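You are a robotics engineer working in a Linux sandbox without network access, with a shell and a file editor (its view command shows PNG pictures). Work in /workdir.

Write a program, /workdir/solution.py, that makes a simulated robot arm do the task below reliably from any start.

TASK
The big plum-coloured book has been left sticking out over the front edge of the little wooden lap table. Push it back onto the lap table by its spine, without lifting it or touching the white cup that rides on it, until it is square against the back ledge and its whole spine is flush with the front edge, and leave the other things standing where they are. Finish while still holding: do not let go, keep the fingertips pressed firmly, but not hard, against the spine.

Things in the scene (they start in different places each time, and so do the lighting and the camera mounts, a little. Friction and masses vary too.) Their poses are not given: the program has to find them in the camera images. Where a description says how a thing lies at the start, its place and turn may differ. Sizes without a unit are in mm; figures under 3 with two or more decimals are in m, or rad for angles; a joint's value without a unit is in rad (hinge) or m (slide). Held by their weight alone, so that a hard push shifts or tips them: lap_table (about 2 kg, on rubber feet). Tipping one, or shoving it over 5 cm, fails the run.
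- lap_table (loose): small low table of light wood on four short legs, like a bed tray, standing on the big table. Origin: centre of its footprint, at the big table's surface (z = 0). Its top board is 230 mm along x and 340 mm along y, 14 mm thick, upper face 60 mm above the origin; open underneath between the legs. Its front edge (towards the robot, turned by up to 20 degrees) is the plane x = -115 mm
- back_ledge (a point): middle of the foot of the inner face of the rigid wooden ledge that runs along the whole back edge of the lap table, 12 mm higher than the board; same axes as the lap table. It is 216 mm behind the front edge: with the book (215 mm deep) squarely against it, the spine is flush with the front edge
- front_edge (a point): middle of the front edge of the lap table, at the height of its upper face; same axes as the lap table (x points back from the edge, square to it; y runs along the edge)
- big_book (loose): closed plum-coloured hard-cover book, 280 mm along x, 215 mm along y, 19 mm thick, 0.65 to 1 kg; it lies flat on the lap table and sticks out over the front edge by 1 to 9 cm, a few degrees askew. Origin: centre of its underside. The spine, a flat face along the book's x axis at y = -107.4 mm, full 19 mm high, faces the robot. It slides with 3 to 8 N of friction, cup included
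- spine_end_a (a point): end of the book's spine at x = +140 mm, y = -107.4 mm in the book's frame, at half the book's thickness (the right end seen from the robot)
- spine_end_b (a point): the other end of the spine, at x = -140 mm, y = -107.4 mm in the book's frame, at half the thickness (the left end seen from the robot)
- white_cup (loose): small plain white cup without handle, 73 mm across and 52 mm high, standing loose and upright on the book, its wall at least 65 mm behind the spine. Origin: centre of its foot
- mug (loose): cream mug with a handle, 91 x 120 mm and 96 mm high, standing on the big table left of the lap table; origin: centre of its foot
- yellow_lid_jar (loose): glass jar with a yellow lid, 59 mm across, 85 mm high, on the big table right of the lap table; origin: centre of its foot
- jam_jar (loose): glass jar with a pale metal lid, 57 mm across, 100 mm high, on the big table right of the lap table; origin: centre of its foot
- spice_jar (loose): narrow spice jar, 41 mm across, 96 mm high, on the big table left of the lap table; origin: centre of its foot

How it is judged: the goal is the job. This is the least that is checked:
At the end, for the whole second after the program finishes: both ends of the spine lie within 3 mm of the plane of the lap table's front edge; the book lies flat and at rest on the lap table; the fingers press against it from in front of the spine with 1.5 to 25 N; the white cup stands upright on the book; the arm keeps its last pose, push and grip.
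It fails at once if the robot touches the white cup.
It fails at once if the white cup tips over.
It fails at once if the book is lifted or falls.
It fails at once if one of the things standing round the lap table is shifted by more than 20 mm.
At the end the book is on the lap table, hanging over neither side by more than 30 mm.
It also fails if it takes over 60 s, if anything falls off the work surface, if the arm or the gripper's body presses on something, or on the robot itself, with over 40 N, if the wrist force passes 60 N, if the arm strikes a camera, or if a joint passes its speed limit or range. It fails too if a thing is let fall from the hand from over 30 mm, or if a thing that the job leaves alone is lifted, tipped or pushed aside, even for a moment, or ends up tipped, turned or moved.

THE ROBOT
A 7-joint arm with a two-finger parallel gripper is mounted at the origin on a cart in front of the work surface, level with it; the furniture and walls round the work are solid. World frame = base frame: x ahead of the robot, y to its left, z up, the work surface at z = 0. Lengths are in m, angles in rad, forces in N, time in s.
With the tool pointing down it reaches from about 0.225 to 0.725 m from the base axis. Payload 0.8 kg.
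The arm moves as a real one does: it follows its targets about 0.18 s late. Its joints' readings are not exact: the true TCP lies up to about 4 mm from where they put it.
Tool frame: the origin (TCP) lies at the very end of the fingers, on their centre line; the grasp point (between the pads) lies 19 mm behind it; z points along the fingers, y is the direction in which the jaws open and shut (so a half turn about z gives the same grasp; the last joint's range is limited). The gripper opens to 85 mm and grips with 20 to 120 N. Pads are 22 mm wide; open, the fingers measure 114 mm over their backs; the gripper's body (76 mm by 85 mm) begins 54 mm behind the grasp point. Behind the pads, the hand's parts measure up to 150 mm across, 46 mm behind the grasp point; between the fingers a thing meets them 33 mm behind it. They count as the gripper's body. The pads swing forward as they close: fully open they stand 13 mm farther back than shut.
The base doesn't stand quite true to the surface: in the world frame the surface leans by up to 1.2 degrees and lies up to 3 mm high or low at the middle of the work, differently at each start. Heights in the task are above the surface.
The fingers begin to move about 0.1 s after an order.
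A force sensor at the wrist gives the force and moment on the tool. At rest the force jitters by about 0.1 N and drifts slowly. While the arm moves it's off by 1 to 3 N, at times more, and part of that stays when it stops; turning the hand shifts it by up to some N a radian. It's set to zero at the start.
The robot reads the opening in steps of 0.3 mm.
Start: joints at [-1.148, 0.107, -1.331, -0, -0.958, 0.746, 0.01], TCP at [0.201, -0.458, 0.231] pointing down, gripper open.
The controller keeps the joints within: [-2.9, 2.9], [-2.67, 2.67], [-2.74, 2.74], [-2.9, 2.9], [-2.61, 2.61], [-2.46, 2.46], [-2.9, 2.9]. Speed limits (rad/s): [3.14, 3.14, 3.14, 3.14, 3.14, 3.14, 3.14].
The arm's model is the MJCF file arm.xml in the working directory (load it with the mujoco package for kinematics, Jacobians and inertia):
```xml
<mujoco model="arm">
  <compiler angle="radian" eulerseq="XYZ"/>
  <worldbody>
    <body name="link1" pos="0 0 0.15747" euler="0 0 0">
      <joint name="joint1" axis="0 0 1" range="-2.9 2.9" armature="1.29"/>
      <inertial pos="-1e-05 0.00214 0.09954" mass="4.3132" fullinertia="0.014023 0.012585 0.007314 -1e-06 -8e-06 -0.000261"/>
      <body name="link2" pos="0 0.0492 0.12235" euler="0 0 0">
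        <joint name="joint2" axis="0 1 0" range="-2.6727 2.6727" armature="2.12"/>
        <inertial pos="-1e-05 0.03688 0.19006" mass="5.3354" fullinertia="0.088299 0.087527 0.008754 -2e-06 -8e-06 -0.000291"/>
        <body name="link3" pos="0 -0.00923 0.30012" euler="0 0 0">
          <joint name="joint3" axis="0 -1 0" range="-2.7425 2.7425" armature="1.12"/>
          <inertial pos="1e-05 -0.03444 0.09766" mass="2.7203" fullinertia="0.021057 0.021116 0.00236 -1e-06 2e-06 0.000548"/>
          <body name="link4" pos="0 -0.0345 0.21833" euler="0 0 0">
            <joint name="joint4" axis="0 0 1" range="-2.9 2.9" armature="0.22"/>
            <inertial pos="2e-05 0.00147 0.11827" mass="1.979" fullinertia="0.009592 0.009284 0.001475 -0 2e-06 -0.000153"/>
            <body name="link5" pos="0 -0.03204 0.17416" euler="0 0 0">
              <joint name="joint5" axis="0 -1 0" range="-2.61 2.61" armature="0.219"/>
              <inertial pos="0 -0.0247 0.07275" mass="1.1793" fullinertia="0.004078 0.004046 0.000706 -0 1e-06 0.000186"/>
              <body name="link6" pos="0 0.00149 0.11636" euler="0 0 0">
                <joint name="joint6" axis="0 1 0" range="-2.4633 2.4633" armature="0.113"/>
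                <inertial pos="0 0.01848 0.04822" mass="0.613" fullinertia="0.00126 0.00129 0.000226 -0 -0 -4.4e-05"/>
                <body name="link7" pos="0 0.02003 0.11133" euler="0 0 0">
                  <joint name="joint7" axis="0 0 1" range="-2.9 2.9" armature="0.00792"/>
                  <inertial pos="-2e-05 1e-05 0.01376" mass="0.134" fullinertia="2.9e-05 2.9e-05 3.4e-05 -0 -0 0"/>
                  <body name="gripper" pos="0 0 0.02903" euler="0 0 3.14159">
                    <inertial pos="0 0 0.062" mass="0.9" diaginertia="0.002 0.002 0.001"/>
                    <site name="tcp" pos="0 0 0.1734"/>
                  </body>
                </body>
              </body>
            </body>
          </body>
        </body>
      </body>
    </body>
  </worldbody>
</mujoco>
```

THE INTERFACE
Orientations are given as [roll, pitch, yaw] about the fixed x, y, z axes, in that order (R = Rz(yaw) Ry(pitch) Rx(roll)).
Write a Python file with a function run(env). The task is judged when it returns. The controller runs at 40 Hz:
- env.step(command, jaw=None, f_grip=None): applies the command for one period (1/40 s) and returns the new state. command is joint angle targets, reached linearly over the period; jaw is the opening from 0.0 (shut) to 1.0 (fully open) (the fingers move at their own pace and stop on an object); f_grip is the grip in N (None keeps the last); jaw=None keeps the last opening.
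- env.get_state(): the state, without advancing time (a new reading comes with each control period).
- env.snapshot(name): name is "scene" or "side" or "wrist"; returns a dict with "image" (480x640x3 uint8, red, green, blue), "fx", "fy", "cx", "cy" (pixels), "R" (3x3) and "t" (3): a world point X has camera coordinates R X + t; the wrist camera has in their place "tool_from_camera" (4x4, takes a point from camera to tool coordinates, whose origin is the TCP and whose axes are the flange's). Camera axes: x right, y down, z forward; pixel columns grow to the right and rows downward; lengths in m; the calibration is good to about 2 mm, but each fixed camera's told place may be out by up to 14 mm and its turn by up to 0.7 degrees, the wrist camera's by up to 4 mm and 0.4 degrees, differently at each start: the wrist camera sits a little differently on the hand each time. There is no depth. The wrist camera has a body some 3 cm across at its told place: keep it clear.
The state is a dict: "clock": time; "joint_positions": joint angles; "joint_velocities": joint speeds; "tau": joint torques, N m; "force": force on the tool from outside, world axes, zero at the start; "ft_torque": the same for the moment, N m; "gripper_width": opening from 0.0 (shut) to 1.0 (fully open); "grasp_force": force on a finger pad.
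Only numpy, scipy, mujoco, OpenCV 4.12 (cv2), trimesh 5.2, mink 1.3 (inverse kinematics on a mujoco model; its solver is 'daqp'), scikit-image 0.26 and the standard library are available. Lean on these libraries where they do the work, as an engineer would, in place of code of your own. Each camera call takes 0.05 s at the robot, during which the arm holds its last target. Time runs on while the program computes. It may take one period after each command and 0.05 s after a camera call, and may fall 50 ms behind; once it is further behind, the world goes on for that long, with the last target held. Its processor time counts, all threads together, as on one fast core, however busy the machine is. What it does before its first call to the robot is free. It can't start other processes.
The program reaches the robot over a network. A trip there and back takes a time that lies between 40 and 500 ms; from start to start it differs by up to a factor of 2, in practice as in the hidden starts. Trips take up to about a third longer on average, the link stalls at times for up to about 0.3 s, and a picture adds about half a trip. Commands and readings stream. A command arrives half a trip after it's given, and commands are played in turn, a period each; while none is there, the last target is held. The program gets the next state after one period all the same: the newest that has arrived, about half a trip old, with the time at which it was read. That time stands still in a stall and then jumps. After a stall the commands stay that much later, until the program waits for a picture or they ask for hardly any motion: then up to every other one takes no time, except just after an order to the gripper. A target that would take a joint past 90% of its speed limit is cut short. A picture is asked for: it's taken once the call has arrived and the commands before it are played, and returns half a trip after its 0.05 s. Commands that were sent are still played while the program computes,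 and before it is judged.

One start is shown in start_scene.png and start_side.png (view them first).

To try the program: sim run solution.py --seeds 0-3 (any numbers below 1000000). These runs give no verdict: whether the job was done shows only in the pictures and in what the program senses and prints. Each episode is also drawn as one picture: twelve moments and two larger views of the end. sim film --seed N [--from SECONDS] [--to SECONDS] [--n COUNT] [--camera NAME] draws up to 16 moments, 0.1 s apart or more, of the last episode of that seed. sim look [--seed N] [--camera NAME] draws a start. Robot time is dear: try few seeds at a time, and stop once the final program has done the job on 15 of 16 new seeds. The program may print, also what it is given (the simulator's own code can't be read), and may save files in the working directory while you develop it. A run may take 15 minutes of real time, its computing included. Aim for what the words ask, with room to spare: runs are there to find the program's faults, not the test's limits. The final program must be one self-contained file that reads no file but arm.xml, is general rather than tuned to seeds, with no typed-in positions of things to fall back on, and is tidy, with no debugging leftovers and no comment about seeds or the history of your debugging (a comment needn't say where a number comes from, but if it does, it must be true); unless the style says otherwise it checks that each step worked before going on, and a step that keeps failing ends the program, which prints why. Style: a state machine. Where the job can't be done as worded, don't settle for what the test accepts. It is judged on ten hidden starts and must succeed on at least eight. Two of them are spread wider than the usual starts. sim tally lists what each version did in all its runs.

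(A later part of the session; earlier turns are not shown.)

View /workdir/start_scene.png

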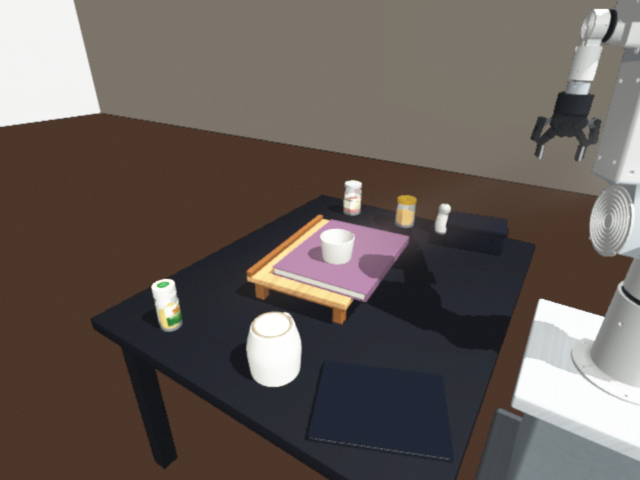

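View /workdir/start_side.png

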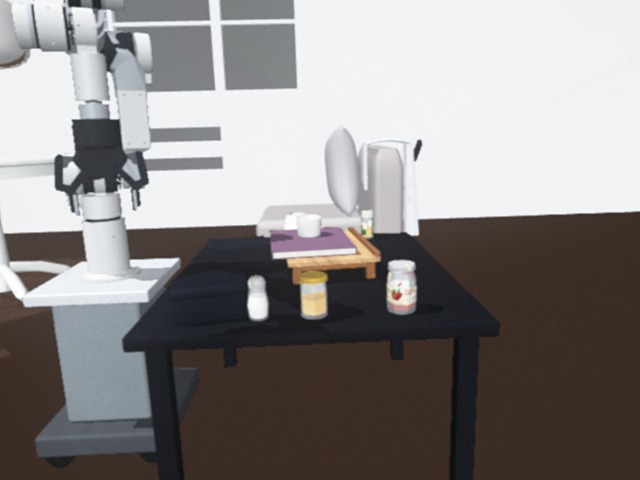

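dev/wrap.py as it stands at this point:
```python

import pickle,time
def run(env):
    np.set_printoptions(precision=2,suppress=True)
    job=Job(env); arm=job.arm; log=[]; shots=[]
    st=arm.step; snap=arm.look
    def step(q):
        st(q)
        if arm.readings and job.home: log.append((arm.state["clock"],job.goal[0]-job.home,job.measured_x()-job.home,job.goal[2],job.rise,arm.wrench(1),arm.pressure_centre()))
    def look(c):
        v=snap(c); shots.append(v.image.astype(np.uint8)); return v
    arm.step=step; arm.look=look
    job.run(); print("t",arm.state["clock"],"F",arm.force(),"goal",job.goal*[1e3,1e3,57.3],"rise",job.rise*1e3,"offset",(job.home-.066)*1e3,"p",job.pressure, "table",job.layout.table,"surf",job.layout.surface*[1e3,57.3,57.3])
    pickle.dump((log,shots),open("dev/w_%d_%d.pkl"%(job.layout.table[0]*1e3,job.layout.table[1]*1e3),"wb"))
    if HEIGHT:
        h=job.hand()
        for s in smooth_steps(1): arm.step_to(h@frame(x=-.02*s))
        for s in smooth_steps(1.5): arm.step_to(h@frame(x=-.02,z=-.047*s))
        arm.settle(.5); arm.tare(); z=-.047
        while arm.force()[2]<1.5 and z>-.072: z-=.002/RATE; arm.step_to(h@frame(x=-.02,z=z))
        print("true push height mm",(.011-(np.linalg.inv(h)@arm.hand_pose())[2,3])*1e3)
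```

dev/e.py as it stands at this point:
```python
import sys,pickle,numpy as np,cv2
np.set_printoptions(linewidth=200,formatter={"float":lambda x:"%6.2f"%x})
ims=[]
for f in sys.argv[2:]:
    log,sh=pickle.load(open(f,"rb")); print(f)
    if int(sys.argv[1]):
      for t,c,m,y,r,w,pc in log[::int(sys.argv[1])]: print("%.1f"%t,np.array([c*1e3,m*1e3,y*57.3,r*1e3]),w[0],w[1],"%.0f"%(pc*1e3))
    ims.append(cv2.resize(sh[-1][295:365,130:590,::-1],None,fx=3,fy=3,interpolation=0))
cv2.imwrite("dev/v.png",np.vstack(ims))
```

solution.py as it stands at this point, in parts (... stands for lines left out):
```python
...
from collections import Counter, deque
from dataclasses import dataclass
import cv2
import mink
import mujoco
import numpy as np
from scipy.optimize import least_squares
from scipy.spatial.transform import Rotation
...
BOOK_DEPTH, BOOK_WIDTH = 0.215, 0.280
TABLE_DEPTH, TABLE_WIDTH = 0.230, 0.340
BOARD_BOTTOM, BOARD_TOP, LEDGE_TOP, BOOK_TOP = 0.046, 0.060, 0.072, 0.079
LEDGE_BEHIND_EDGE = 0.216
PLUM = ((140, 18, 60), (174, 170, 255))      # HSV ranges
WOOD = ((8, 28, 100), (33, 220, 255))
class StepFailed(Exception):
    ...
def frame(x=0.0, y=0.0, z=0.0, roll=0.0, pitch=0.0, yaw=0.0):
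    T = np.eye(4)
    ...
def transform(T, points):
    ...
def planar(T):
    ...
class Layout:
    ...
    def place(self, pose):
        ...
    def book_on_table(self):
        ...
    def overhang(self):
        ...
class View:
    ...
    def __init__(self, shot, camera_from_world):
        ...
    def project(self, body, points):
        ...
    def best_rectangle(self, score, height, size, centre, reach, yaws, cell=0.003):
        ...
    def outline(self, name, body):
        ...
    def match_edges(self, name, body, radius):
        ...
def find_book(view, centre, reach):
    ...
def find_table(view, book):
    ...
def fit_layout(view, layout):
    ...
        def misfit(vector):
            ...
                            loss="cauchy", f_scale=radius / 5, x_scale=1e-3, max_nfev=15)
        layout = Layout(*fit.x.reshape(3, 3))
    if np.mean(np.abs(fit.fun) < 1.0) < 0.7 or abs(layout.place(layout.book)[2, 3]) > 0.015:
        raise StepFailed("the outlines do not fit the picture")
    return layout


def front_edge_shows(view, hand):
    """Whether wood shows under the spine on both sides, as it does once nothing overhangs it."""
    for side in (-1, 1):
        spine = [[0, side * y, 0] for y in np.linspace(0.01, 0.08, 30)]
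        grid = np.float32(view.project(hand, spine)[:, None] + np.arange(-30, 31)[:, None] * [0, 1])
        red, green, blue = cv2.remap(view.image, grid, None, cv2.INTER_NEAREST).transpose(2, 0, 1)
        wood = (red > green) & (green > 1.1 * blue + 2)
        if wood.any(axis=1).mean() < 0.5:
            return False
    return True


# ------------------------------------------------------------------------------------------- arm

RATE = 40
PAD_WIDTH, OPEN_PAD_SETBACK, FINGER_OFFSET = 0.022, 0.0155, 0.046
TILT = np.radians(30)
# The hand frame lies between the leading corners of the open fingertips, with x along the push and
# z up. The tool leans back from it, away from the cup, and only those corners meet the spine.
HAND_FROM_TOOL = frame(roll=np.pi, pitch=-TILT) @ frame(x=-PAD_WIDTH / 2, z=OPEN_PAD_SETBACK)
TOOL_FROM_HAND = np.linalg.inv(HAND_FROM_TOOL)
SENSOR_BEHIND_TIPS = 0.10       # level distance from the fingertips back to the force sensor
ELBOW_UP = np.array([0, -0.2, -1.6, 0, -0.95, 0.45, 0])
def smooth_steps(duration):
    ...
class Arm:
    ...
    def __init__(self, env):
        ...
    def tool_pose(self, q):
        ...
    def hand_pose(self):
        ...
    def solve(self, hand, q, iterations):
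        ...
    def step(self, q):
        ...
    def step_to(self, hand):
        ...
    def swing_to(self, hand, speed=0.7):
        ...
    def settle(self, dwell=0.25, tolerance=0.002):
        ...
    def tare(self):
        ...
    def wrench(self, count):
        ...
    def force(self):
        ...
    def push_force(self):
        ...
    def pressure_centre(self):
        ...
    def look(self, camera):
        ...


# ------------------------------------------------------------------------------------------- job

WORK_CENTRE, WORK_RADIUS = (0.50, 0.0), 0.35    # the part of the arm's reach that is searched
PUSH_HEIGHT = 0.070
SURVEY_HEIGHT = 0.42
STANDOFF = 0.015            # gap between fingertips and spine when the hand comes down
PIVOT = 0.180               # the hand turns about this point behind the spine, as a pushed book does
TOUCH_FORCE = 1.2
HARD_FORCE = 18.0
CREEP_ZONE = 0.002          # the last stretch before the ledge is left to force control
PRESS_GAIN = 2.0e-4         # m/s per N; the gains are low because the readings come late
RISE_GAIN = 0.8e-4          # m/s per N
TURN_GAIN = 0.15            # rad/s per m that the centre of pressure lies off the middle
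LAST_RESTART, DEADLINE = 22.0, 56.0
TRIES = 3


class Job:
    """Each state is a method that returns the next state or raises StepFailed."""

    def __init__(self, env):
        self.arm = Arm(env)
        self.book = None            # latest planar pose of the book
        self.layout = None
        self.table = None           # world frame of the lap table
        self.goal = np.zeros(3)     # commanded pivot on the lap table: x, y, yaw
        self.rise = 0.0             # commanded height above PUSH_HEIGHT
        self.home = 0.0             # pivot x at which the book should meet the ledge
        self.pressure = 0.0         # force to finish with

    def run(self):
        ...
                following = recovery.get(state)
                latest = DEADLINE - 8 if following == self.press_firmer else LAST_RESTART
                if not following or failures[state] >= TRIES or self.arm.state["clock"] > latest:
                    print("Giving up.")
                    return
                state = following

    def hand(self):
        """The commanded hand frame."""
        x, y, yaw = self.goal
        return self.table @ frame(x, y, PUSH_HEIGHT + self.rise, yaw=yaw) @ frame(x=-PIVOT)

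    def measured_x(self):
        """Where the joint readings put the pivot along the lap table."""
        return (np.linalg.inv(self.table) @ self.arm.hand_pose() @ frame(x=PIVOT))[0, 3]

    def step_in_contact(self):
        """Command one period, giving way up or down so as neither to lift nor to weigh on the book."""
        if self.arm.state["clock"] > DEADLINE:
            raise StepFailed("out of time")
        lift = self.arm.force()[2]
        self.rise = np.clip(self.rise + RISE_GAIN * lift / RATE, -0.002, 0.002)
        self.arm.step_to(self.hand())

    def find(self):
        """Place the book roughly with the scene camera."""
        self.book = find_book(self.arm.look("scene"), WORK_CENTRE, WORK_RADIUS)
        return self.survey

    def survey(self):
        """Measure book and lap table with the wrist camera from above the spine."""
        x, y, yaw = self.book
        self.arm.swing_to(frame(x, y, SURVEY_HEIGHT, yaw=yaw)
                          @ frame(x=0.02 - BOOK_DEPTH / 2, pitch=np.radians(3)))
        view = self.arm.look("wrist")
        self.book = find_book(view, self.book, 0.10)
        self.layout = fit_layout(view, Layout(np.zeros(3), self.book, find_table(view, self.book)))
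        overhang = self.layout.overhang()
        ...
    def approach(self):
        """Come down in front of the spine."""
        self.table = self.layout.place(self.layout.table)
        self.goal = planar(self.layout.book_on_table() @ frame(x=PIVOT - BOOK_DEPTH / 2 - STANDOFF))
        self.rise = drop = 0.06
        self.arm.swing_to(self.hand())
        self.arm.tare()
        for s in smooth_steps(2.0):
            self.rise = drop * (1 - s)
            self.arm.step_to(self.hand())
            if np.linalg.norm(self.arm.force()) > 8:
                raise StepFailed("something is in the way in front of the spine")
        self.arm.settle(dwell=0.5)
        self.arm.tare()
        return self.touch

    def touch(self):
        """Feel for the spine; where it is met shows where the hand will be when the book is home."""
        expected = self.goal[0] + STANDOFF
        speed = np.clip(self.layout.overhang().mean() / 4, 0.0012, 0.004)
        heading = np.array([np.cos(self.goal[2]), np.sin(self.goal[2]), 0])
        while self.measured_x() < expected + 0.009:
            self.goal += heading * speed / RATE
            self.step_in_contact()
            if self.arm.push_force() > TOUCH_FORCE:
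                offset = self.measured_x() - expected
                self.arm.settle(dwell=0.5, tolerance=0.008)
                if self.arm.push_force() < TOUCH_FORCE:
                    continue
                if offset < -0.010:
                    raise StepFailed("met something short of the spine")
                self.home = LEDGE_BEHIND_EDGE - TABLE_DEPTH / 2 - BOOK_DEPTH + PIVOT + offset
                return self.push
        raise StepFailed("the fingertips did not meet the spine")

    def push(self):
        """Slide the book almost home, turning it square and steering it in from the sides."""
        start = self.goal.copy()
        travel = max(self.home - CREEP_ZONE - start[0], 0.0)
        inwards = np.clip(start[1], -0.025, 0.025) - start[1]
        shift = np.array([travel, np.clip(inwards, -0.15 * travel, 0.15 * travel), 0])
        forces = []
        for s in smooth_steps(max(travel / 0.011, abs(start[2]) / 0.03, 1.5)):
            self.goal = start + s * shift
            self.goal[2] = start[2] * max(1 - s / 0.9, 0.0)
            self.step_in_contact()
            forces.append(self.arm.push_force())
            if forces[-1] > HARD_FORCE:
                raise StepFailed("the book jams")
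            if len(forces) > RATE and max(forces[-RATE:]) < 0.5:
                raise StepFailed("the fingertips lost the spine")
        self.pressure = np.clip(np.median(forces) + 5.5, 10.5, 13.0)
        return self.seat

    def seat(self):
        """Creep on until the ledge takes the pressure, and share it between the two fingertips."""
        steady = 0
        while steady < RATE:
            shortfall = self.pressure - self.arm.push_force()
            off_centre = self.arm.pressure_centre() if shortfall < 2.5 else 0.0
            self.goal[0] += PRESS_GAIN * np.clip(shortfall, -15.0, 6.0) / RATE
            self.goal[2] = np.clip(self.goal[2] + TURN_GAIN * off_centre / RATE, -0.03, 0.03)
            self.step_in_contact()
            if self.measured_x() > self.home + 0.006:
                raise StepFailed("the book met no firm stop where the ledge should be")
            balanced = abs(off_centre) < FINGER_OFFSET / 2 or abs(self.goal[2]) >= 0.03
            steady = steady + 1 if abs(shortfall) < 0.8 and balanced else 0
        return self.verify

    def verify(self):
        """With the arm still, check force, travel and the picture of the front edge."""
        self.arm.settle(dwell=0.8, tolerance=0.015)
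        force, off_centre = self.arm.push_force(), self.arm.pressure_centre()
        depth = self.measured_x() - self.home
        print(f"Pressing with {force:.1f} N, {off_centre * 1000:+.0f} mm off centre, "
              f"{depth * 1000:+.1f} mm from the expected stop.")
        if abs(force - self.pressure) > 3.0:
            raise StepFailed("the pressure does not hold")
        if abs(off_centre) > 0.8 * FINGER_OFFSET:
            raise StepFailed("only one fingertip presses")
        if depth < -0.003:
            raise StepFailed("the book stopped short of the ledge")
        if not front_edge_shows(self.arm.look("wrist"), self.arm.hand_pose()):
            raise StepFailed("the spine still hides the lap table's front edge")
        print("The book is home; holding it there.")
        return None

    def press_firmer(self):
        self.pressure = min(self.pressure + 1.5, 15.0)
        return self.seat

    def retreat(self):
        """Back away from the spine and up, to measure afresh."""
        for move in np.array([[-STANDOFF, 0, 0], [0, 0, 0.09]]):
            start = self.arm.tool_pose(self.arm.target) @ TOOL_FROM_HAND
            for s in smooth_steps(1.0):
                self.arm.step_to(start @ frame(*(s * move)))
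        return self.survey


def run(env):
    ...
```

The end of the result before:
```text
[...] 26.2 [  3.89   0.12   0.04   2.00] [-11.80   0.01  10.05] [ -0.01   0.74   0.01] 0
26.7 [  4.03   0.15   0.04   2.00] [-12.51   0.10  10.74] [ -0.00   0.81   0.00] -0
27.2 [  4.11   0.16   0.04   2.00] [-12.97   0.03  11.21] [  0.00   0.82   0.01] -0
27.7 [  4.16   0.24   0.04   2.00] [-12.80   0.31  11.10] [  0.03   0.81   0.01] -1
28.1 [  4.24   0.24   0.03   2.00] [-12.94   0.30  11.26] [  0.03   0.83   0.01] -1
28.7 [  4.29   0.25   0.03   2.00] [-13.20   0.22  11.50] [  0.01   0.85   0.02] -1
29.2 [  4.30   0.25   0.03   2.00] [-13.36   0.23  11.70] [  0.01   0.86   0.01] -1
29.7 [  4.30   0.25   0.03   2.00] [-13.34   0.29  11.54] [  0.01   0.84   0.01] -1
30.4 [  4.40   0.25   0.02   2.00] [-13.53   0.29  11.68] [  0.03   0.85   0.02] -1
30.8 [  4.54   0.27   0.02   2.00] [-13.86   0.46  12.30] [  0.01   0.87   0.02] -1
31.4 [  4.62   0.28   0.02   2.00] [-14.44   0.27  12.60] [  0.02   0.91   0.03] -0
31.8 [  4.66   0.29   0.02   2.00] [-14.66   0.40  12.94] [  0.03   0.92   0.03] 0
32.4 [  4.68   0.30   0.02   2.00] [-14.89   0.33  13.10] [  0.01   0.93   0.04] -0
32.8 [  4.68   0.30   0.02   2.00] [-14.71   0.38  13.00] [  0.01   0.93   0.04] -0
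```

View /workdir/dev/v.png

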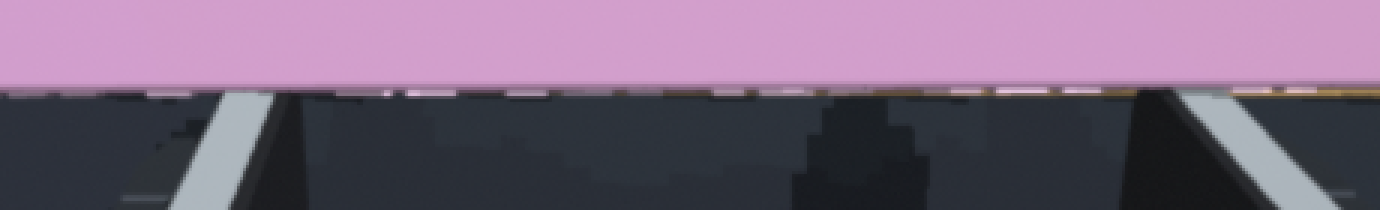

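```bash
cd /workdir; rm dev/w_*; python - <<'E'
s=open("dev/wrap.py").read()
s=s.replace("if arm.readings and job.home: log.append((","if len(arm.readings)>3 and job.table is not None: log.append((q,arm.state,np.linalg.inv(job.table)@arm.hand_pose(),")
open("dev/wrap.py","w").write(s)
s=open("dev/e.py").read()
s=s.replace('for t,c,m,y,r,w,pc in log[::int(sys.argv[1])]: print("%.1f"%t,np.array([c*1e3,m*1e3,y*57.3,r*1e3]),w[0],w[1],"%.0f"%(pc*1e3))','for q,s,H,t,c,m,y,r,w,pc in log[::int(sys.argv[1])]: print("%.1f"%t,np.array([c*1e3,m*1e3,y*57.3,r*1e3,H[2,3]*1e3-70]),w[0],"%.0f"%(pc*1e3),(s["joint_positions"]-q)*1e3,q[[1,2,4,5]]*57.3)')
open("dev/e.py","w").write(s)
E
(sed 's/^TRIES = 3/TRIES = 1/' solution.py; echo HEIGHT=0; cat dev/wrap.py) > dev/trial.py; sim run dev/trial.py --seeds 101; python dev/e.py 12 dev/w_*
```

```text
seed 101: ran (27.12 s)
  peaks (forces smoothed over 0.04 s; joint_speed as a share of its limit): {'wrist_N': 15.13, 'joint_speed': 0.41}
  printed:
    The spine's ends stick out by 53.0 and 62.4 mm.
    Pressing with 11.8 N, -0 mm off centre, +0.1 mm from the expected stop.
    verify failed: the spine still hides the lap table's front edge
    Giving up.
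    t 25.575 F [-11.82   0.03  10.06] goal [71.93 14.6   0.04] rise 2.0 offset 2.169988135208134 p 12.101574739231824 table [ 0.62 -0.01  0.06] surf [-9.17 -0.18 -0.93]
seed 101 drawn, picture: /workdir/pics/film_15_101.png
1 run
dev/w_623_-5.pkl
2.7 [ -7.78  34.71  -1.93  60.00 351.55] [ -0.78  -1.73  -1.00] 103 [ -0.33  -0.91  -0.21  -0.10  -1.10   0.27   0.01] [-23.29 -85.00 -59.76  31.55]
3.0 [ -7.78  36.16  -1.93  60.00 350.71] [ -0.93  -1.64   0.42] 114 [  3.43  29.10 106.87   1.23 -11.99  72.22  -1.80] [-25.01 -91.34 -59.00  27.17]
3.3 [ -7.78  40.33  -1.93  60.00 300.81] [ -1.02  -1.63   1.44] 119 [ 11.59  85.77 312.79   5.82 -35.54 213.63  -5.95] [-30.51 -111.57 -56.60  13.17]
3.6 [ -7.78  28.38  -1.93  60.00 179.17] [  0.79  -2.97  -1.92] 231 [ 10.76  78.07 280.32   5.87 -32.78 194.60  -5.49] [-35.32 -129.23 -54.50   0.94]
3.9 [ -7.78  -2.47  -1.93  60.00  76.55] [ -0.79  -1.41  -1.49] 82 [  3.54  16.21  52.50   3.29  -7.57  41.49  -1.87] [-36.20 -132.47 -54.12  -1.30]
4.2 [ -7.78  -6.75  -1.93  60.00  61.53] [ -0.14  -1.74  -0.87] 86 [  0.99   0.61   3.19   0.87   0.73   1.79  -0.41] [-36.20 -132.47 -54.12  -1.30]
4.5 [ -7.78  -7.35  -1.93  60.00  60.41] [ -0.47  -1.71  -1.09] 95 [  0.10   0.09   0.53   0.20   0.66   0.07  -0.10] [-36.20 -132.47 -54.12  -1.30]
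4.8 [ -7.78  -7.49  -1.93  58.40  60.18] [  0.01   0.01   0.08] 7 [  0.01  -1.90   2.74   0.04  -1.58   2.26  -0.01] [-36.09 -132.62 -53.99  -1.44]
5.1 [ -7.78  -7.57  -1.93  50.22  58.34] [  0.43   0.16   0.05] -1 [  0.12 -11.19  12.27  -0.06 -11.25  10.60   0.14] [-35.49 -133.40 -53.31  -2.13]
5.4 [ -7.78  -7.69  -1.93  35.59  48.72] [  0.19  -0.11  -0.15] 9 [  0.21 -19.08  20.36  -0.18 -20.21  18.83   0.38] [-34.28 -134.72 -52.01  -3.35]
5.7 [ -7.78  -7.76  -1.93  19.05  33.61] [  0.07   0.49  -0.54] 23 [  0.23 -24.34  21.27  -0.34 -24.68  21.09   0.68] [-32.70 -136.10 -50.41  -4.71]
6.0 [ -7.78  -7.79  -1.93   6.21  17.48] [ -0.98  -0.23   0.18] 9 [  0.17 -21.38  15.23  -0.47 -20.65  16.26   0.39] [-31.29 -137.08 -49.07  -5.76]
6.3 [ -7.78  -7.79  -1.93   0.51   5.57] [ -0.23   0.95  -0.02] -23 [  0.07 -10.29   6.51  -0.54  -9.71   7.31   0.15] [-30.62 -137.49 -48.45  -6.22]
6.6 [ -7.78  -7.74  -1.93   0.00   0.68] [ -0.06  -0.08  -0.02] 21 [  0.01  -1.30   0.88  -0.56  -1.20   0.91   0.02] [-30.56 -137.52 -48.39  -6.26]
6.9 [ -7.78  -7.68  -1.93   0.00   0.16] [  0.11  -0.09   0.12] -4 [  0.01  -0.18   0.14  -0.56  -0.01   0.01   0.01] [-30.56 -137.52 -48.39  -6.26]
7.2 [ -7.18  -7.75  -1.93  -0.00   0.04] [ -0.11  -0.03  -0.00] -1 [ -0.01  -2.70  -1.54  -0.06  -1.44  -0.36  -0.03] [-30.41 -137.43 -48.31  -6.24]
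7.5 [ -5.98  -7.83  -1.93  -0.00  -1.04] [ -0.24   0.08  -0.44] -8 [ -0.05  -4.63  -4.65  -0.05  -2.51  -1.07  -0.07] [-30.10 -137.25 -48.14  -6.20]
7.8 [ -4.78  -5.91  -1.93  -0.01  -0.28] [ -0.09  -0.09  -0.02] -13 [ -0.09  -4.71  -3.64  -0.02  -2.42  -1.80  -0.12] [-29.80 -137.07 -47.98  -6.16]
8.1 [ -3.58  -4.67  -1.93  -0.01  -0.07] [ -0.18  -0.00  -0.17] -12 [ -0.11  -4.67  -2.96  -0.00  -2.53  -0.88  -0.16] [-29.50 -136.89 -47.81  -6.12]
8.4 [ -2.38  -3.46  -1.93  -0.01  -0.03] [  0.18  -0.09  -0.21] 3 [ -0.14  -4.65  -2.83   0.02  -2.52  -0.69  -0.20] [-29.19 -136.71 -47.65  -6.08]
8.7 [ -1.18  -2.33  -1.93  -0.02  -0.03] [ -0.08  -0.10  -0.31] -4 [ -0.16  -4.92  -2.99   0.05  -2.65  -0.68  -0.24] [-28.89 -136.53 -47.49  -6.04]
8.8 [  0.02  -1.60  -1.93  -0.02  -0.03] [ -0.16   0.08  -0.12] -1 [ -0.20  -6.94  -4.21   0.07  -3.70  -0.94  -0.28] [-28.60 -136.35 -47.34  -6.00]
9.3 [  1.22  -0.59  -1.93  -0.02  -0.05] [ -0.22   0.06  -0.15] -6 [ -0.22  -7.69  -4.70   0.10  -4.09  -1.00  -0.10] [-28.30 -136.17 -47.18  -5.96]
9.6 [  2.42   0.35  -1.93  -0.03  -0.03] [ -0.30   0.16  -0.21] -11 [ -0.26  -8.87  -5.42   0.12  -4.67  -1.20  -0.09] [-28.00 -135.99 -47.02  -5.92]
9.9 [  3.62   1.60  -1.93  -0.03  -0.04] [ -0.31   0.14   0.11] -5 [ -0.28  -8.58  -5.28   0.14  -4.50  -1.16  -0.08] [-27.71 -135.81 -46.87  -5.88]
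10.2 [  4.82   2.80  -1.93  -0.03  -0.05] [ -0.23  -0.25  -0.02] 4 [ -0.31  -8.53  -5.30   0.16  -4.45  -1.17  -0.07] [-27.41 -135.63 -46.72  -5.84]
10.5 [  6.02   4.00  -1.93  -0.03  -0.05] [ -0.21  -0.17  -0.01] 10 [ -0.11  -8.51  -5.31   0.18  -4.41  -1.17  -0.07] [-27.12 -135.45 -46.57  -5.80]
10.8 [  7.22   5.21  -1.93  -0.04  -0.05] [ -0.03  -0.07  -0.39] 7 [ -0.01  -8.49  -5.31   0.21  -4.38  -1.16  -0.07] [-26.83 -135.26 -46.42  -5.76]
11.1 [  8.42   6.41  -1.93  -0.05  -0.04] [ -0.20  -0.04  -0.40] -1 [ -0.04  -8.48  -5.30   0.23  -4.35  -1.15  -0.06] [-26.54 -135.08 -46.27  -5.72]
11.4 [  9.61   7.60  -1.93  -0.05  -0.06] [ -0.38   0.04  -0.02] 5 [ -0.07  -8.44  -5.32   0.25  -4.31  -1.15  -0.07] [-26.25 -134.90 -46.12  -5.68]
11.7 [ 10.81   8.80  -1.93  -0.06  -0.07] [ -0.44  -0.07  -0.13] -7 [ -0.10  -8.39  -5.34   0.27  -4.26  -1.16  -0.07] [-25.96 -134.71 -45.98  -5.64]
12.0 [ 11.71   9.50  -1.93  -0.06  -0.29] [ -2.36   0.22   1.69] -36 [ -0.13  -7.29  -4.50   0.27  -4.52  -0.13   0.51] [-25.74 -134.58 -45.87  -5.61]
12.3 [ 11.71   9.80  -1.93  -0.06  -0.55] [ -7.64   0.06   6.82] -23 [ -0.00  -2.87  -1.00   0.12  -4.00   2.42   0.92] [-25.74 -134.58 -45.87  -5.61]
12.6 [-56.44 -57.66  -1.93   0.02  -0.49] [ -6.36  -0.22   5.43] -18 [ -0.04  -0.56   0.14  -0.01  -2.20   2.44   0.58] [-25.75 -134.57 -45.88  -5.61]
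12.9 [-56.10 -57.66  -1.91   0.15  -0.47] [ -6.45  -0.24   5.23] -17 [  0.33  -1.65  -0.79  -0.48  -2.75   2.16   1.46] [-25.68 -134.51 -45.85  -5.59]
13.2 [-54.97 -57.62  -1.87   0.28  -0.52] [ -7.49  -0.19   6.40] -17 [  1.51  -4.67  -2.67  -2.03  -5.14   2.07   4.03] [-25.43 -134.32 -45.73  -5.53]
13.5 [-52.77 -56.63  -1.78   0.42  -0.55] [ -8.16  -0.21   7.05] -18 [  3.58  -8.57  -5.33  -4.91  -7.35   1.98   7.39] [-24.92 -133.97 -45.49  -5.44]
13.8 [-49.44 -54.10  -1.65   0.56  -0.48] [ -6.63  -0.26   4.98] -15 [  4.73 -12.39  -8.42  -6.44  -8.65   0.65   8.86] [-24.15 -133.44 -45.12  -5.31]
14.1 [-45.03 -50.83  -1.48   0.68  -0.45] [ -6.65  -0.39   4.92] -10 [  5.78 -16.50 -11.43  -7.73 -10.63  -0.04  10.97] [-23.13 -132.74 -44.64  -5.14]
14.4 [-39.74 -46.27  -1.27   0.80  -0.42] [ -6.33  -0.12   5.03] -10 [  6.34 -18.86 -13.39  -8.48 -11.68  -0.54  12.13] [-21.93 -131.90 -44.08  -4.93]
14.7 [-33.84 -41.12  -1.04   0.92  -0.38] [ -6.99   0.03   5.42] -8 [  6.81 -21.17 -15.42  -9.30 -12.62  -1.12  13.38] [-20.61 -130.95 -43.48  -4.70]
15.0 [-27.68 -35.07  -0.80   1.05  -0.34] [ -6.60   0.52   5.18] -12 [  6.65 -20.95 -15.73  -9.33 -12.36  -1.30  13.19] [-19.25 -129.96 -42.87  -4.44]
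15.3 [-21.61 -29.28  -0.56   1.17  -0.30] [ -6.56   0.31   5.55] -6 [  6.64 -21.43 -16.55  -9.60 -12.40  -1.61  13.45] [-17.93 -128.97 -42.30  -4.19]
15.6 [-15.98 -23.10  -0.34   1.30  -0.26] [ -6.66   0.35   5.05] -7 [  5.97 -18.73 -15.00  -8.81 -11.09  -1.33  11.84] [-16.72 -128.05 -41.79  -3.94]
15.9 [-11.10 -17.56  -0.14   1.42  -0.22] [ -7.04   0.25   5.42] -5 [  5.28 -15.72 -13.09  -7.92  -9.73  -0.92  10.05] [-15.69 -127.25 -41.37  -3.72]
16.2 [ -7.21 -12.67  -0.00   1.55  -0.18] [ -6.68   0.25   5.50] -4 [  4.19 -11.53 -10.17  -6.32  -7.96  -0.18   7.01] [-14.89 -126.61 -41.05  -3.55]
16.5 [ -4.45  -8.94  -0.00   1.68  -0.15] [ -6.79   0.37   5.39] -7 [  1.43  -7.44  -7.18  -2.43  -6.32   0.79  -0.37] [-14.33 -126.16 -40.83  -3.43]
16.8 [ -2.80  -6.38  -0.00   1.81  -0.13] [ -6.53   0.39   5.50] -1 [  0.99  -3.64  -4.39  -1.96  -4.86   1.54  -1.46] [-14.01 -125.89 -40.70  -3.36]
17.1 [ -2.11  -4.95  -0.00   1.93  -0.12] [ -6.42   0.41   5.00] 0 [  0.81  -0.57  -2.14  -1.78  -3.70   2.14  -1.89] [-13.88 -125.77 -40.65  -3.33]
17.4 [ -2.00  -4.39  -0.00   2.00  -0.11] [ -6.29   0.42   4.83] 1 [  0.78   1.38  -0.62  -1.74  -3.05   2.64  -1.99] [-13.87 -125.75 -40.65  -3.32]
17.7 [ -1.66  -4.26   0.00   2.00  -0.10] [ -6.23   0.44   4.74] 3 [  0.69   0.69  -1.08  -1.66  -3.40   2.65  -2.02] [-13.80 -125.69 -40.62  -3.30]
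18.0 [ -1.32  -3.94   0.00   2.00  -0.10] [ -6.42   0.42   4.74] 3 [  0.60   0.61  -1.15  -1.59  -3.43   2.63  -2.11] [-13.73 -125.64 -40.60  -3.29]
18.3 [ -0.98  -3.61   0.00   2.00  -0.10] [ -6.57   0.49   4.92] 3 [  0.51   0.60  -1.16  -1.52  -3.45   2.64  -2.17] [-13.66 -125.58 -40.57  -3.28]
18.6 [ -0.65  -3.26   0.00   2.00  -0.10] [ -6.43   0.33   4.86] 5 [  0.42   0.64  -1.12  -1.45  -3.43   2.64  -2.24] [-13.59 -125.53 -40.54  -3.27]
18.9 [ -0.31  -2.93   0.00   2.00  -0.10] [ -6.59   0.41   4.86] 6 [  0.33   0.62  -1.13  -1.38  -3.44   2.63  -2.31] [-13.52 -125.48 -40.51  -3.25]
19.2 [  0.03  -2.61   0.00   2.00  -0.10] [ -6.49   0.30   4.83] 6 [  0.24   0.59  -1.17  -1.31  -3.45   2.62  -2.37] [-13.45 -125.42 -40.49  -3.24]
19.5 [  0.36  -2.26   0.00   2.00  -0.09] [ -6.54   0.40   4.91] 7 [  0.15   0.63  -1.12  -1.25  -3.44   2.61  -2.44] [-13.39 -125.37 -40.46  -3.23]
19.8 [  0.70  -1.91   0.00   2.00  -0.10] [ -6.42   0.46   4.72] 5 [  0.06   0.67  -1.10  -1.19  -3.42   2.61  -2.49] [-13.32 -125.31 -40.43  -3.22]
20.1 [  1.04  -1.55   0.00   2.00  -0.09] [ -6.37   0.27   4.72] 7 [  0.10   0.67  -1.12  -1.24  -3.38   2.57  -2.42] [-13.25 -125.26 -40.40  -3.20]
20.4 [  1.38  -1.21   0.00   2.00  -0.09] [ -6.53   0.13   4.71] 5 [  0.07   0.66  -1.13  -1.19  -3.38   2.55  -2.43] [-13.18 -125.20 -40.38  -3.19]
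20.7 [  1.71  -0.86   0.00   2.00  -0.09] [ -6.45   0.22   4.78] 4 [  0.04   0.71  -1.09  -1.16  -3.35   2.55  -2.44] [-13.11 -125.15 -40.35  -3.18]
21.0 [  2.05  -0.51   0.00   2.00  -0.08] [ -6.45  -0.06   4.77] 6 [  0.03   0.72  -1.08  -1.11  -3.34   2.54  -2.42] [-13.04 -125.10 -40.32  -3.16]
21.3 [  2.38  -0.27   0.00   2.00  -0.10] [ -6.98   0.09   5.14] 5 [ -0.01   0.67  -1.03  -1.08  -3.54   2.75  -2.43] [-12.98 -125.04 -40.30  -3.15]
21.6 [  2.66  -0.22   0.00   2.00  -0.14] [ -8.19  -0.03   6.28] 5 [ -0.06   0.56  -0.81  -1.10  -4.11   3.38  -2.48] [-12.92 -125.00 -40.28  -3.14]
21.9 [  2.90  -0.09   0.00   2.00  -0.23] [ -8.70   0.19   6.55] 5 [ -0.09   0.63  -0.78  -1.00  -4.35   3.51  -2.04] [-12.87 -124.96 -40.26  -3.13]
22.2 [  3.10  -0.06   0.00   2.00  -0.25] [ -9.17  -0.14   7.40] 6 [ -0.13   0.56  -0.57  -1.01  -4.79   4.03  -2.03] [-12.83 -124.93 -40.24  -3.12]
22.5 [  3.26  -0.04   0.00   2.00  -0.27] [ -9.90  -0.10   8.23] 5 [ -0.09   0.53  -0.39  -1.12  -5.18   4.39  -1.85] [-12.80 -124.90 -40.23  -3.12]
22.8 [  3.39   0.06   0.01   2.00  -0.28] [-10.21  -0.22   8.59] 5 [  0.23   0.58  -0.30  -1.47  -5.22   4.56  -0.98] [-12.77 -124.88 -40.22  -3.11]
23.1 [  3.49   0.08   0.03   2.00  -0.29] [-10.65   0.08   8.88] 3 [  0.43   0.54  -0.22  -1.82  -5.40   4.85  -0.39] [-12.75 -124.86 -40.21  -3.11]
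23.4 [  3.57   0.09   0.03   2.00  -0.31] [-10.96   0.01   9.10] 3 [  0.60   0.53  -0.12  -2.10  -5.61   5.05  -0.14] [-12.73 -124.85 -40.20  -3.10]
23.7 [  3.63   0.10   0.04   2.00  -0.31] [-11.18   0.10   9.45] 1 [  0.68   0.52  -0.04  -2.25  -5.75   5.20  -0.08] [-12.72 -124.84 -40.20  -3.10]
24.0 [  3.68   0.10   0.04   2.00  -0.32] [-11.50   0.02   9.78] 0 [  0.71   0.52   0.02  -2.30  -5.87   5.32  -0.11] [-12.71 -124.83 -40.19  -3.10]
24.3 [  3.71   0.11   0.04   2.00  -0.32] [-11.55  -0.01   9.87] 0 [  0.72   0.52   0.06  -2.32  -5.95   5.40  -0.12] [-12.70 -124.82 -40.19  -3.09]
24.6 [  3.74   0.11   0.04   2.00  -0.33] [-11.60   0.05  10.03] 0 [  0.70   0.51   0.09  -2.31  -6.02   5.47  -0.17] [-12.70 -124.82 -40.19  -3.09]
24.9 [  3.76   0.12   0.04   2.00  -0.33] [-11.79  -0.01  10.07] -0 [  0.68   0.52   0.14  -2.31  -6.07   5.53  -0.17] [-12.70 -124.82 -40.19  -3.09]
25.2 [  3.76   0.12   0.04   2.00  -0.33] [-11.88  -0.02  10.02] -0 [  0.69   0.56   0.18  -2.31  -6.08   5.56  -0.16] [-12.70 -124.82 -40.19  -3.09]
25.5 [  3.76   0.12   0.04   2.00  -0.33] [-11.79   0.11  10.06] -0 [  0.69   0.56   0.19  -2.32  -6.09   5.57  -0.17] [-12.70 -124.82 -40.19  -3.09]
```

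```bash
cd /workdir; python - <<'E'
s=open("solution.py").read()
def r(a,b):
    global s
    assert a in s,a
    s=s.replace(a,b)
i,j=s.index("def front_edge_shows"),s.index("# ------------------------------------------------------------------------------------------- arm")
s=s[:i]+'''def overhanging_sides(view, hand):
    """The sides (1 left, -1 right) on which the spine still hides the wood of the front edge."""
    sides = []
    for side in (1, -1):
        spine = [[0, side * y, 0] for y in np.linspace(0.01, 0.08, 30)]
        grid = np.float32(view.project(hand, spine)[:, None] + np.arange(-40, 41)[:, None] * [0, 1])
        red, green, blue = cv2.remap(view.image, grid, None, cv2.INTER_NEAREST).transpose(2, 0, 1)
        wood = (red > green) & (green > 1.1 * blue + 2)
        if wood.any(axis=1).mean() < 0.5:
            sides.append(side)
    return sides


'''+s[j:]
r("RISE_GAIN = 0.8e-4          # m/s per N\n","GIVE_GAIN = 3.0e-4          # m/s per N\n")
r("LAST_RESTART,","""# Pushing bends the wrist back and down, so that the fingertips would weigh on the spine and brake
# the book. Moving the target this way (forward, up) takes the weight off and keeps the push.
GIVE_DIRECTION = np.array([0.8, 0.0, 1.0])
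LAST_RESTART,""")
r("        self.rise = 0.0             # commanded height above PUSH_HEIGHT\n","        self.give = 0.0             # commanded offset along GIVE_DIRECTION\n")
r("# force to finish with\n","# force to finish with\n        self.lean = 0.0             # wanted centre of pressure, left of the hand's middle\n")
i,j=s.index("    def hand(self)"),s.index("    def find(self)")
s=s[:i]+'''    def hand(self):
        """The commanded hand frame."""
        x, y, yaw = self.goal
        return (self.table @ frame(x, y, PUSH_HEIGHT, yaw=yaw) @ frame(x=-PIVOT)
                @ frame(*(self.give * GIVE_DIRECTION)))

    def measured_pivot(self):
        """Where the joint readings put the pivot, in the lap table's frame."""
        return (np.linalg.inv(self.table) @ self.arm.hand_pose() @ frame(x=PIVOT))[:3, 3]

    def step_in_contact(self):
        """Command one period, neither lifting nor weighing on the book.

        Returns the vertical force that is still being given way to.
        """
        if self.arm.state["clock"] > DEADLINE:
            raise StepFailed("out of time")
        drift = self.measured_pivot()[2] - PUSH_HEIGHT
        may_rise = drift < 0.002 and self.give < 0.012
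        may_sink = drift > -0.002 and self.give > -0.003
        weight = np.clip(self.arm.force()[2], -8.0 * may_sink, 8.0 * may_rise)
        self.give += GIVE_GAIN * weight / RATE
        self.arm.step_to(self.hand())
        return weight

'''+s[j:]
s=s.replace("self.measured_x()","self.measured_pivot()[0]")
r("""        self.rise = drop = 0.06
        self.arm.swing_to(self.hand())
""","""        self.give = self.lean = 0.0
        self.arm.swing_to(self.hand() @ frame(z=HOVER))
""")
r("""            self.rise = drop * (1 - s)
            self.arm.step_to(self.hand())
""","""            self.arm.step_to(self.hand() @ frame(z=HOVER * (1 - s)))
""")
r("STANDOFF = 0.015 ","HOVER = 0.06                # height from which the hand comes straight down\nSTANDOFF = 0.015 ")
r("""                self.arm.settle(dwell=0.5, tolerance=0.008)
                if self.arm.push_force() < TOUCH_FORCE:
                    continue
""","""                for _ in range(int(1.5 * RATE)):
                    self.step_in_contact()
                if self.arm.push_force() < TOUCH_FORCE / 2:
                    continue
""")
r("""            off_centre = self.arm.pressure_centre() if shortfall < 2.5 else 0.0
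""","""            off_centre = self.arm.pressure_centre() - self.lean if shortfall < 2.5 else 0.0
""")
r("""            self.step_in_contact()
            if self.measured_pivot()[0] > self.home""","""            weight = self.step_in_contact()
            if self.measured_pivot()[0] > self.home""")
r("""abs(off_centre) < FINGER_OFFSET / 2 or abs(self.goal[2]) >= 0.03
            steady = steady + 1 if abs(shortfall) < 0.8 and balanced else 0""","""abs(off_centre) < 0.010 or abs(self.goal[2]) >= 0.03
            steady = steady + 1 if abs(shortfall) < 0.8 and abs(weight) < 2.0 and balanced else 0""")
r("tolerance=0.015","tolerance=0.04")
r("""        if not front_edge_shows(self.arm.look("wrist"), self.arm.hand_pose()):
""","""        sides = overhanging_sides(self.arm.look("wrist"), self.arm.hand_pose())
        if sides:
            self.lean = sum(sides) * FINGER_OFFSET / 2
""")
r("    def press_firmer(self):\n",'    def press_firmer(self):\n        """Seat the book again with a little more force."""\n')
r("[[-STANDOFF, 0, 0], [0, 0, 0.09]]","[[-0.025, 0, 0], [0, 0, 0.09]]")
r("+ 5.5, 10.5, 13.0)","+ 6.0, 10.5, 13.5)")
open("solution.py","w").write(s)
s=open("dev/wrap.py").read().replace("job.rise","job.give").replace("job.measured_x()","job.measured_pivot()[0]")
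open("dev/wrap.py","w").write(s)
s=open("dev/e.py").read().replace(',q[[1,2,4,5]]*57.3','').replace('(s["joint_positions"]-q)*1e3','((s["joint_positions"]-q)*1e3)[[2,4,5]]').replace("log[::int(sys.argv[1])]","[l for l in log if l[3]>10][::int(sys.argv[1])]")
open("dev/e.py","w").write(s)
E
rm dev/w_*; (cat solution.py; echo HEIGHT=0; cat dev/wrap.py) > dev/trial.py; sim run dev/trial.py --seeds 101;sim run dev/trial.py --seeds 0; python dev/e.py 16 dev/w_*
```

View /workdir/dev/v.png

```text
seed 101: ran (29.01 s)
  peaks (forces smoothed over 0.04 s; joint_speed as a share of its limit): {'wrist_N': 11.21, 'joint_speed': 0.41}
  printed:
    The spine's ends stick out by 53.0 and 62.4 mm.
    Pressing with 11.0 N, -1 mm off centre, +1.1 mm from the expected stop.
    The book is home; holding it there.
    t 27.475 F [-10.95  -0.48   0.98] goal [69.4  14.59 -0.25] rise 7.865452338204102 offset 2.1765730526206726 p 11.520179806612546 table [ 0.62 -0.01  0.06] surf [-9.17 -0.18 -0.93]
seed 101 drawn, picture: /workdir/pics/film_16_101.png
1 run
seed 0: ran (30.07 s)
  peaks (forces smoothed over 0.04 s; joint_speed as a share of its limit): {'wrist_N': 12.1, 'joint_speed': 0.41}
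  printed:
    The spine's ends stick out by 44.2 and 29.0 mm.
    Pressing with 10.4 N, +0 mm off centre, +0.6 mm from the expected stop.
    verify failed: the spine still hides the lap table's front edge
    Pressing with 11.8 N, +18 mm off centre, +1.2 mm from the expected stop.
    The book is home; holding it there.
    t 28.25 F [-11.8    2.64   0.94] goal [70.15 20.62 -0.31] rise 6.027144533172141 offset 2.1814577698758275 p 12.0 table [ 0.64 -0.12 -0.34] surf [ 4.32  1.32 -0.2 ]
seed 0 drawn, picture: /workdir/pics/film_17_0.png
1 run
dev/w_623_-5.pkl
10.0 [  4.22   2.12  -1.93  -0.10  -0.12] [ -0.18  -0.08  -0.02] 1 [ -5.28  -4.47  -1.17]
10.4 [  5.82   3.72  -1.93  -0.12  -0.12] [ -0.04  -0.17  -0.03] 4 [ -5.27  -4.41  -1.15]
10.8 [  7.42   5.32  -1.93  -0.15  -0.13] [ -0.03  -0.08  -0.47] 11 [ -5.20  -4.37  -1.11]
11.2 [  9.02   6.89  -1.93  -0.19  -0.15] [ -0.25  -0.11  -0.26] 9 [ -5.17  -4.32  -1.08]
11.6 [ 10.61   8.46  -1.93  -0.20  -0.20] [ -0.57  -0.05  -0.22] -10 [ -5.27  -4.26  -1.13]
12.0 [ 11.91   9.52  -1.93  -0.18  -0.44] [ -2.52   0.25   1.86] -37 [ -4.56  -4.58  -0.10]
12.4 [ 11.91   9.85  -1.93   0.38  -0.76] [ -8.54   0.20   7.60] -19 [ -1.88  -3.99   2.16]
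12.8 [ 11.91  10.55  -1.93   1.03  -0.55] [ -6.19  -0.10   4.29] -17 [ -1.99  -2.54   1.86]
13.2 [ 11.91  10.55  -1.93   1.50  -0.49] [ -5.91  -0.15   3.37] -17 [ -1.93  -2.67   2.75]
13.6 [-56.24 -57.63  -1.92   1.88  -0.45] [ -5.76  -0.23   2.72] -16 [ -2.21  -2.79   3.19]
14.0 [-55.54 -57.62  -1.90   2.19  -0.44] [ -6.11  -0.34   2.41] -17 [ -3.80  -4.37   3.39]
14.4 [-53.20 -55.78  -1.81   2.35  -0.14] [ -3.75  -0.55  -1.46] -23 [ -6.72  -5.52   2.16]
14.8 [-48.85 -50.68  -1.63   2.02   1.75] [ -3.30   0.14  -2.92] -8 [ -8.22  -6.57  -0.95]
15.2 [-42.61 -45.16  -1.39   1.65   2.05] [ -3.28   0.08  -3.27] 1 [-10.96  -8.25  -3.20]
15.6 [-35.02 -38.55  -1.09   1.37   1.95] [ -4.04   0.26  -1.49] -6 [-13.35  -9.25  -3.52]
16.0 [-26.81 -30.75  -0.76   1.30   1.86] [ -5.00  -0.34   0.47] 0 [-14.75  -9.23  -4.13]
16.4 [-18.85 -22.60  -0.45   1.30   1.81] [ -5.66   0.32   2.49] -8 [-14.36  -8.36  -4.14]
16.8 [-11.94 -14.97  -0.18   1.30   1.84] [ -5.36   0.44   2.81] -5 [-12.57  -6.90  -3.93]
17.2 [ -6.71  -8.34  -0.00   1.30   1.87] [ -5.51   0.44   3.19] -5 [ -8.65  -4.56  -3.00]
17.6 [ -3.51  -3.71  -0.00   1.30   1.89] [ -5.66   0.37   3.35] -2 [ -4.56  -2.38  -1.88]
18.0 [ -2.17  -1.13  -0.00   1.30   1.90] [ -5.85   0.11   3.62] 4 [ -1.03  -0.58  -1.07]
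18.4 [ -1.94  -0.27   0.00   1.30   1.90] [ -5.98   0.35   3.69] 5 [  0.75   0.31  -0.65]
18.8 [ -1.50   0.02   0.00   1.30   1.90] [ -6.01   0.33   3.70] 6 [  0.33   0.09  -0.74]
19.2 [ -1.10   0.11   0.00   1.37   1.84] [ -7.45   0.29   5.05] 7 [  0.29  -0.61  -0.13]
19.6 [ -0.79   0.24   0.00   2.00   1.83] [ -8.20   0.54   5.49] 5 [ -0.79  -1.00  -0.00]
20.0 [ -0.54   0.32   0.00   2.66   1.84] [ -8.73   0.45   5.18] 4 [ -1.25  -1.49   0.87]
20.4 [ -0.35   0.35   0.01   3.29   1.85] [ -9.60   0.31   5.17] 2 [ -1.60  -1.95   1.88]
20.8 [ -0.18   0.43   0.01   3.86   1.89] [ -9.61   0.43   4.71] -0 [ -1.87  -2.27   2.71]
21.2 [ -0.04   0.54   0.01   4.39   1.92] [ -9.77   0.54   3.92] -2 [ -2.24  -2.48   3.25]
21.6 [  0.10   0.65  -0.00   4.84   1.95] [ -9.72   0.38   3.34] -5 [ -2.42  -2.69   3.85]
22.0 [  0.25   0.76  -0.02   5.22   1.98] [ -9.79   0.35   3.03] -9 [ -2.59  -2.90   4.35]
22.4 [  0.38   0.85  -0.05   5.57   2.00] [ -9.63   0.40   2.70] -7 [ -2.80  -3.08   4.77]
22.8 [  0.52   0.87  -0.08   5.88   2.00] [-10.10   0.20   2.51] -8 [ -2.94  -3.39   5.33]
23.2 [  0.64   0.94  -0.11   6.16   2.02] [-10.17   0.20   2.17] -8 [ -3.09  -3.60   5.71]
23.6 [  0.75   0.98  -0.14   6.42   2.03] [-10.27   0.26   2.01] -9 [ -3.21  -3.79   6.09]
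24.0 [  0.84   1.01  -0.16   6.66   2.03] [-10.60   0.13   1.94] -7 [ -3.36  -3.96   6.45]
24.4 [  0.91   1.03  -0.18   6.89   2.04] [-10.48  -0.01   1.73] -6 [ -3.49  -4.11   6.78]
24.8 [  0.98   1.04  -0.20   7.10   2.03] [-10.63  -0.10   1.69] -5 [ -3.64  -4.25   7.09]
25.2 [  1.04   1.05  -0.22   7.30   2.04] [-10.94  -0.20   1.52] -4 [ -3.73  -4.39   7.42]
25.6 [  1.10   1.05  -0.23   7.47   2.05] [-10.59  -0.38   1.31] -3 [ -3.79  -4.73   7.49]
26.0 [  1.15   1.06  -0.24   7.63   2.05] [-10.72  -0.44   1.46] -2 [ -3.87  -4.85   7.75]
26.4 [  1.20   1.06  -0.25   7.78   2.05] [-11.02  -0.37   1.19] -2 [ -3.97  -4.96   7.99]
26.8 [  1.22   1.06  -0.25   7.87   2.06] [-11.21  -0.46   1.12] -2 [ -3.85  -5.05   8.30]
27.2 [  1.22   1.06  -0.25   7.87   2.06] [-11.00  -0.45   1.00] -1 [ -3.69  -5.22   8.30]
dev/w_637_-120.pkl
10.0 [ 25.74  24.39   3.13  -0.05  -0.06] [ -0.27  -0.19  -0.14] 14 [ -3.53  -1.91  -0.64]
10.4 [ 27.33  25.91   3.13  -0.06  -0.07] [ -0.16  -0.02  -0.02] 11 [ -3.73  -1.99  -0.70]
10.8 [ 28.93  27.57   3.13  -0.06  -0.09] [ -0.09  -0.24  -0.07] 21 [ -3.60  -1.88  -0.69]
11.2 [ 30.53  29.14   3.13  -0.07  -0.08] [ -0.25   0.06  -0.37] 10 [ -3.65  -1.91  -0.69]
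11.6 [ 32.13  30.34   3.13  -0.09  -0.28] [ -1.91   0.18   1.18] -21 [ -3.55  -2.59   0.09]
12.0 [ 32.13  30.67   3.13   0.34  -0.49] [ -6.98   0.91   5.65] -22 [ -1.18  -2.61   1.94]
12.4 [ 32.13  31.06   3.13   0.93  -0.39] [ -5.91   0.81   3.73] -17 [ -1.74  -2.02   1.60]
12.8 [ 32.13  31.06   3.13   1.35  -0.35] [ -5.74   0.96   3.28] -17 [ -1.87  -2.06   2.20]
13.2 [-36.04 -36.86   3.12   1.71  -0.26] [ -4.32   0.53   1.66] -15 [ -2.04  -1.76   2.12]
13.6 [-34.92 -36.10   3.01   1.74   0.05] [ -2.86  -0.05  -2.38] -6 [ -4.18  -2.55   0.66]
14.0 [-30.83 -32.73   2.59   1.41   1.45] [ -2.79  -0.29  -2.56] 14 [ -9.04  -4.95  -3.50]
14.4 [-23.88 -27.72   1.88   1.09   1.49] [ -2.71  -0.50  -2.18] -4 [-14.59  -7.19  -6.09]
14.8 [-15.68 -20.39   1.05   0.89   1.36] [ -3.78  -0.28  -0.48] 3 [-17.31  -7.56  -7.21]
15.2 [ -8.35 -12.54   0.30   0.86   1.26] [ -4.23  -0.55   0.79] 3 [-16.09  -6.31  -6.85]
15.6 [ -3.65  -5.79   0.00   1.00   1.18] [ -3.93  -0.27   2.01] 8 [ -9.26  -3.47  -3.12]
16.0 [ -2.06  -2.11   0.00   1.24   1.16] [ -4.78  -0.12   1.86] -12 [ -3.14  -0.86  -1.04]
16.4 [ -1.73  -0.94   0.00   1.39   1.25] [ -4.25   0.71   0.75] -5 [ -1.31   0.09  -0.63]
16.8 [ -1.25  -0.58   0.00   1.45   1.29] [ -4.00   1.27   0.18] 0 [ -1.20  -0.43  -0.26]
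17.2 [ -0.77  -0.03   0.00   1.46   1.34] [ -3.64   0.93  -0.18] 12 [ -1.10  -0.44  -0.15]
17.6 [ -0.30   0.18   0.00   1.49   1.27] [ -5.25   0.85   0.84] 17 [ -1.15  -0.91   0.36]
18.0 [  0.07   0.29   0.00   1.64   1.22] [ -6.46   0.84   1.94] 13 [ -1.21  -1.55   0.82]
18.4 [  0.36   0.34   0.00   1.92   1.19] [ -7.63   0.98   2.66] 14 [ -1.36  -2.10   1.43]
18.8 [  0.58   0.43   0.01   2.24   1.18] [ -8.33   1.34   2.89] 12 [ -1.51  -2.43   1.96]
19.2 [  0.74   0.52   0.05   2.58   1.19] [ -8.73   1.49   2.78] 11 [ -1.64  -2.67   2.39]
19.6 [  0.87   0.54   0.08   2.91   1.19] [ -9.14   2.02   2.81] 7 [ -1.78  -2.86   2.93]
20.0 [  0.96   0.55   0.10   3.24   1.19] [ -9.59   2.32   2.59] 5 [ -2.00  -3.01   3.32]
20.4 [  1.03   0.59   0.12   3.55   1.21] [ -9.80   2.50   2.46] 3 [ -2.18  -3.10   3.63]
20.8 [  1.09   0.60   0.13   3.83   1.22] [ -9.97   2.72   2.25] 2 [ -2.33  -3.20   4.00]
21.2 [  1.12   0.63   0.13   4.09   1.24] [ -9.94   2.85   2.07] 2 [ -2.46  -3.22   4.26]
21.6 [  1.15   0.64   0.14   4.32   1.24] [-10.29   3.08   1.70] 1 [ -2.60  -3.27   4.53]
22.0 [  1.16   0.64   0.14   4.52   1.25] [-10.30   3.15   1.50] 0 [ -2.71  -3.31   4.77]
22.4 [  1.17   0.64   0.14   4.63   1.26] [-10.45   3.20   1.42] 0 [ -2.65  -3.34   5.04]
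22.8 [  1.17   0.65   0.14   4.63   1.27] [-10.48   3.29   1.26] 1 [ -2.45  -3.38   5.25]
23.4 [  1.19   0.64   0.13   4.66   1.26] [-10.46   3.28   1.31] 0 [ -2.66  -3.40   5.10]
23.8 [  1.32   0.68   0.05   4.81   1.26] [-10.63   3.32   1.36] 0 [ -3.39  -3.50   4.66]
24.1 [  1.40   0.69  -0.02   5.00   1.25] [-11.14   3.30   1.55] 5 [ -3.78  -3.65   4.58]
24.6 [  1.49   0.80  -0.07   5.18   1.26] [-10.96   3.28   1.53] 10 [ -3.82  -3.68   4.66]
25.0 [  1.58   0.94  -0.12   5.32   1.27] [-10.95   3.16   1.14] 10 [ -3.45  -3.79   5.22]
25.4 [  1.68   1.06  -0.16   5.43   1.28] [-10.83   3.15   0.88] 10 [ -3.41  -3.84   5.33]
25.8 [  1.76   1.13  -0.20   5.53   1.29] [-10.84   2.98   0.97] 12 [ -3.47  -3.97   5.38]
26.2 [  1.84   1.14  -0.24   5.65   1.28] [-11.22   2.93   1.13] 14 [ -3.56  -4.12   5.71]
26.6 [  1.89   1.19  -0.27   5.78   1.29] [-11.39   2.83   0.91] 14 [ -3.58  -4.21   5.92]
26.9 [  1.94   1.19  -0.29   5.90   1.29] [-11.54   2.65   1.04] 17 [ -3.79  -4.30   6.00]
27.4 [  1.97   1.20  -0.31   6.02   1.30] [-11.68   2.67   0.99] 18 [ -3.79  -4.38   6.29]
27.8 [  1.97   1.21  -0.31   6.03   1.30] [-11.94   2.61   0.92] 18 [ -3.39  -4.44   6.74]
28.2 [  1.97   1.21  -0.31   6.03   1.30] [-11.90   2.63   0.99] 18 [ -3.39  -4.44   6.75]
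```

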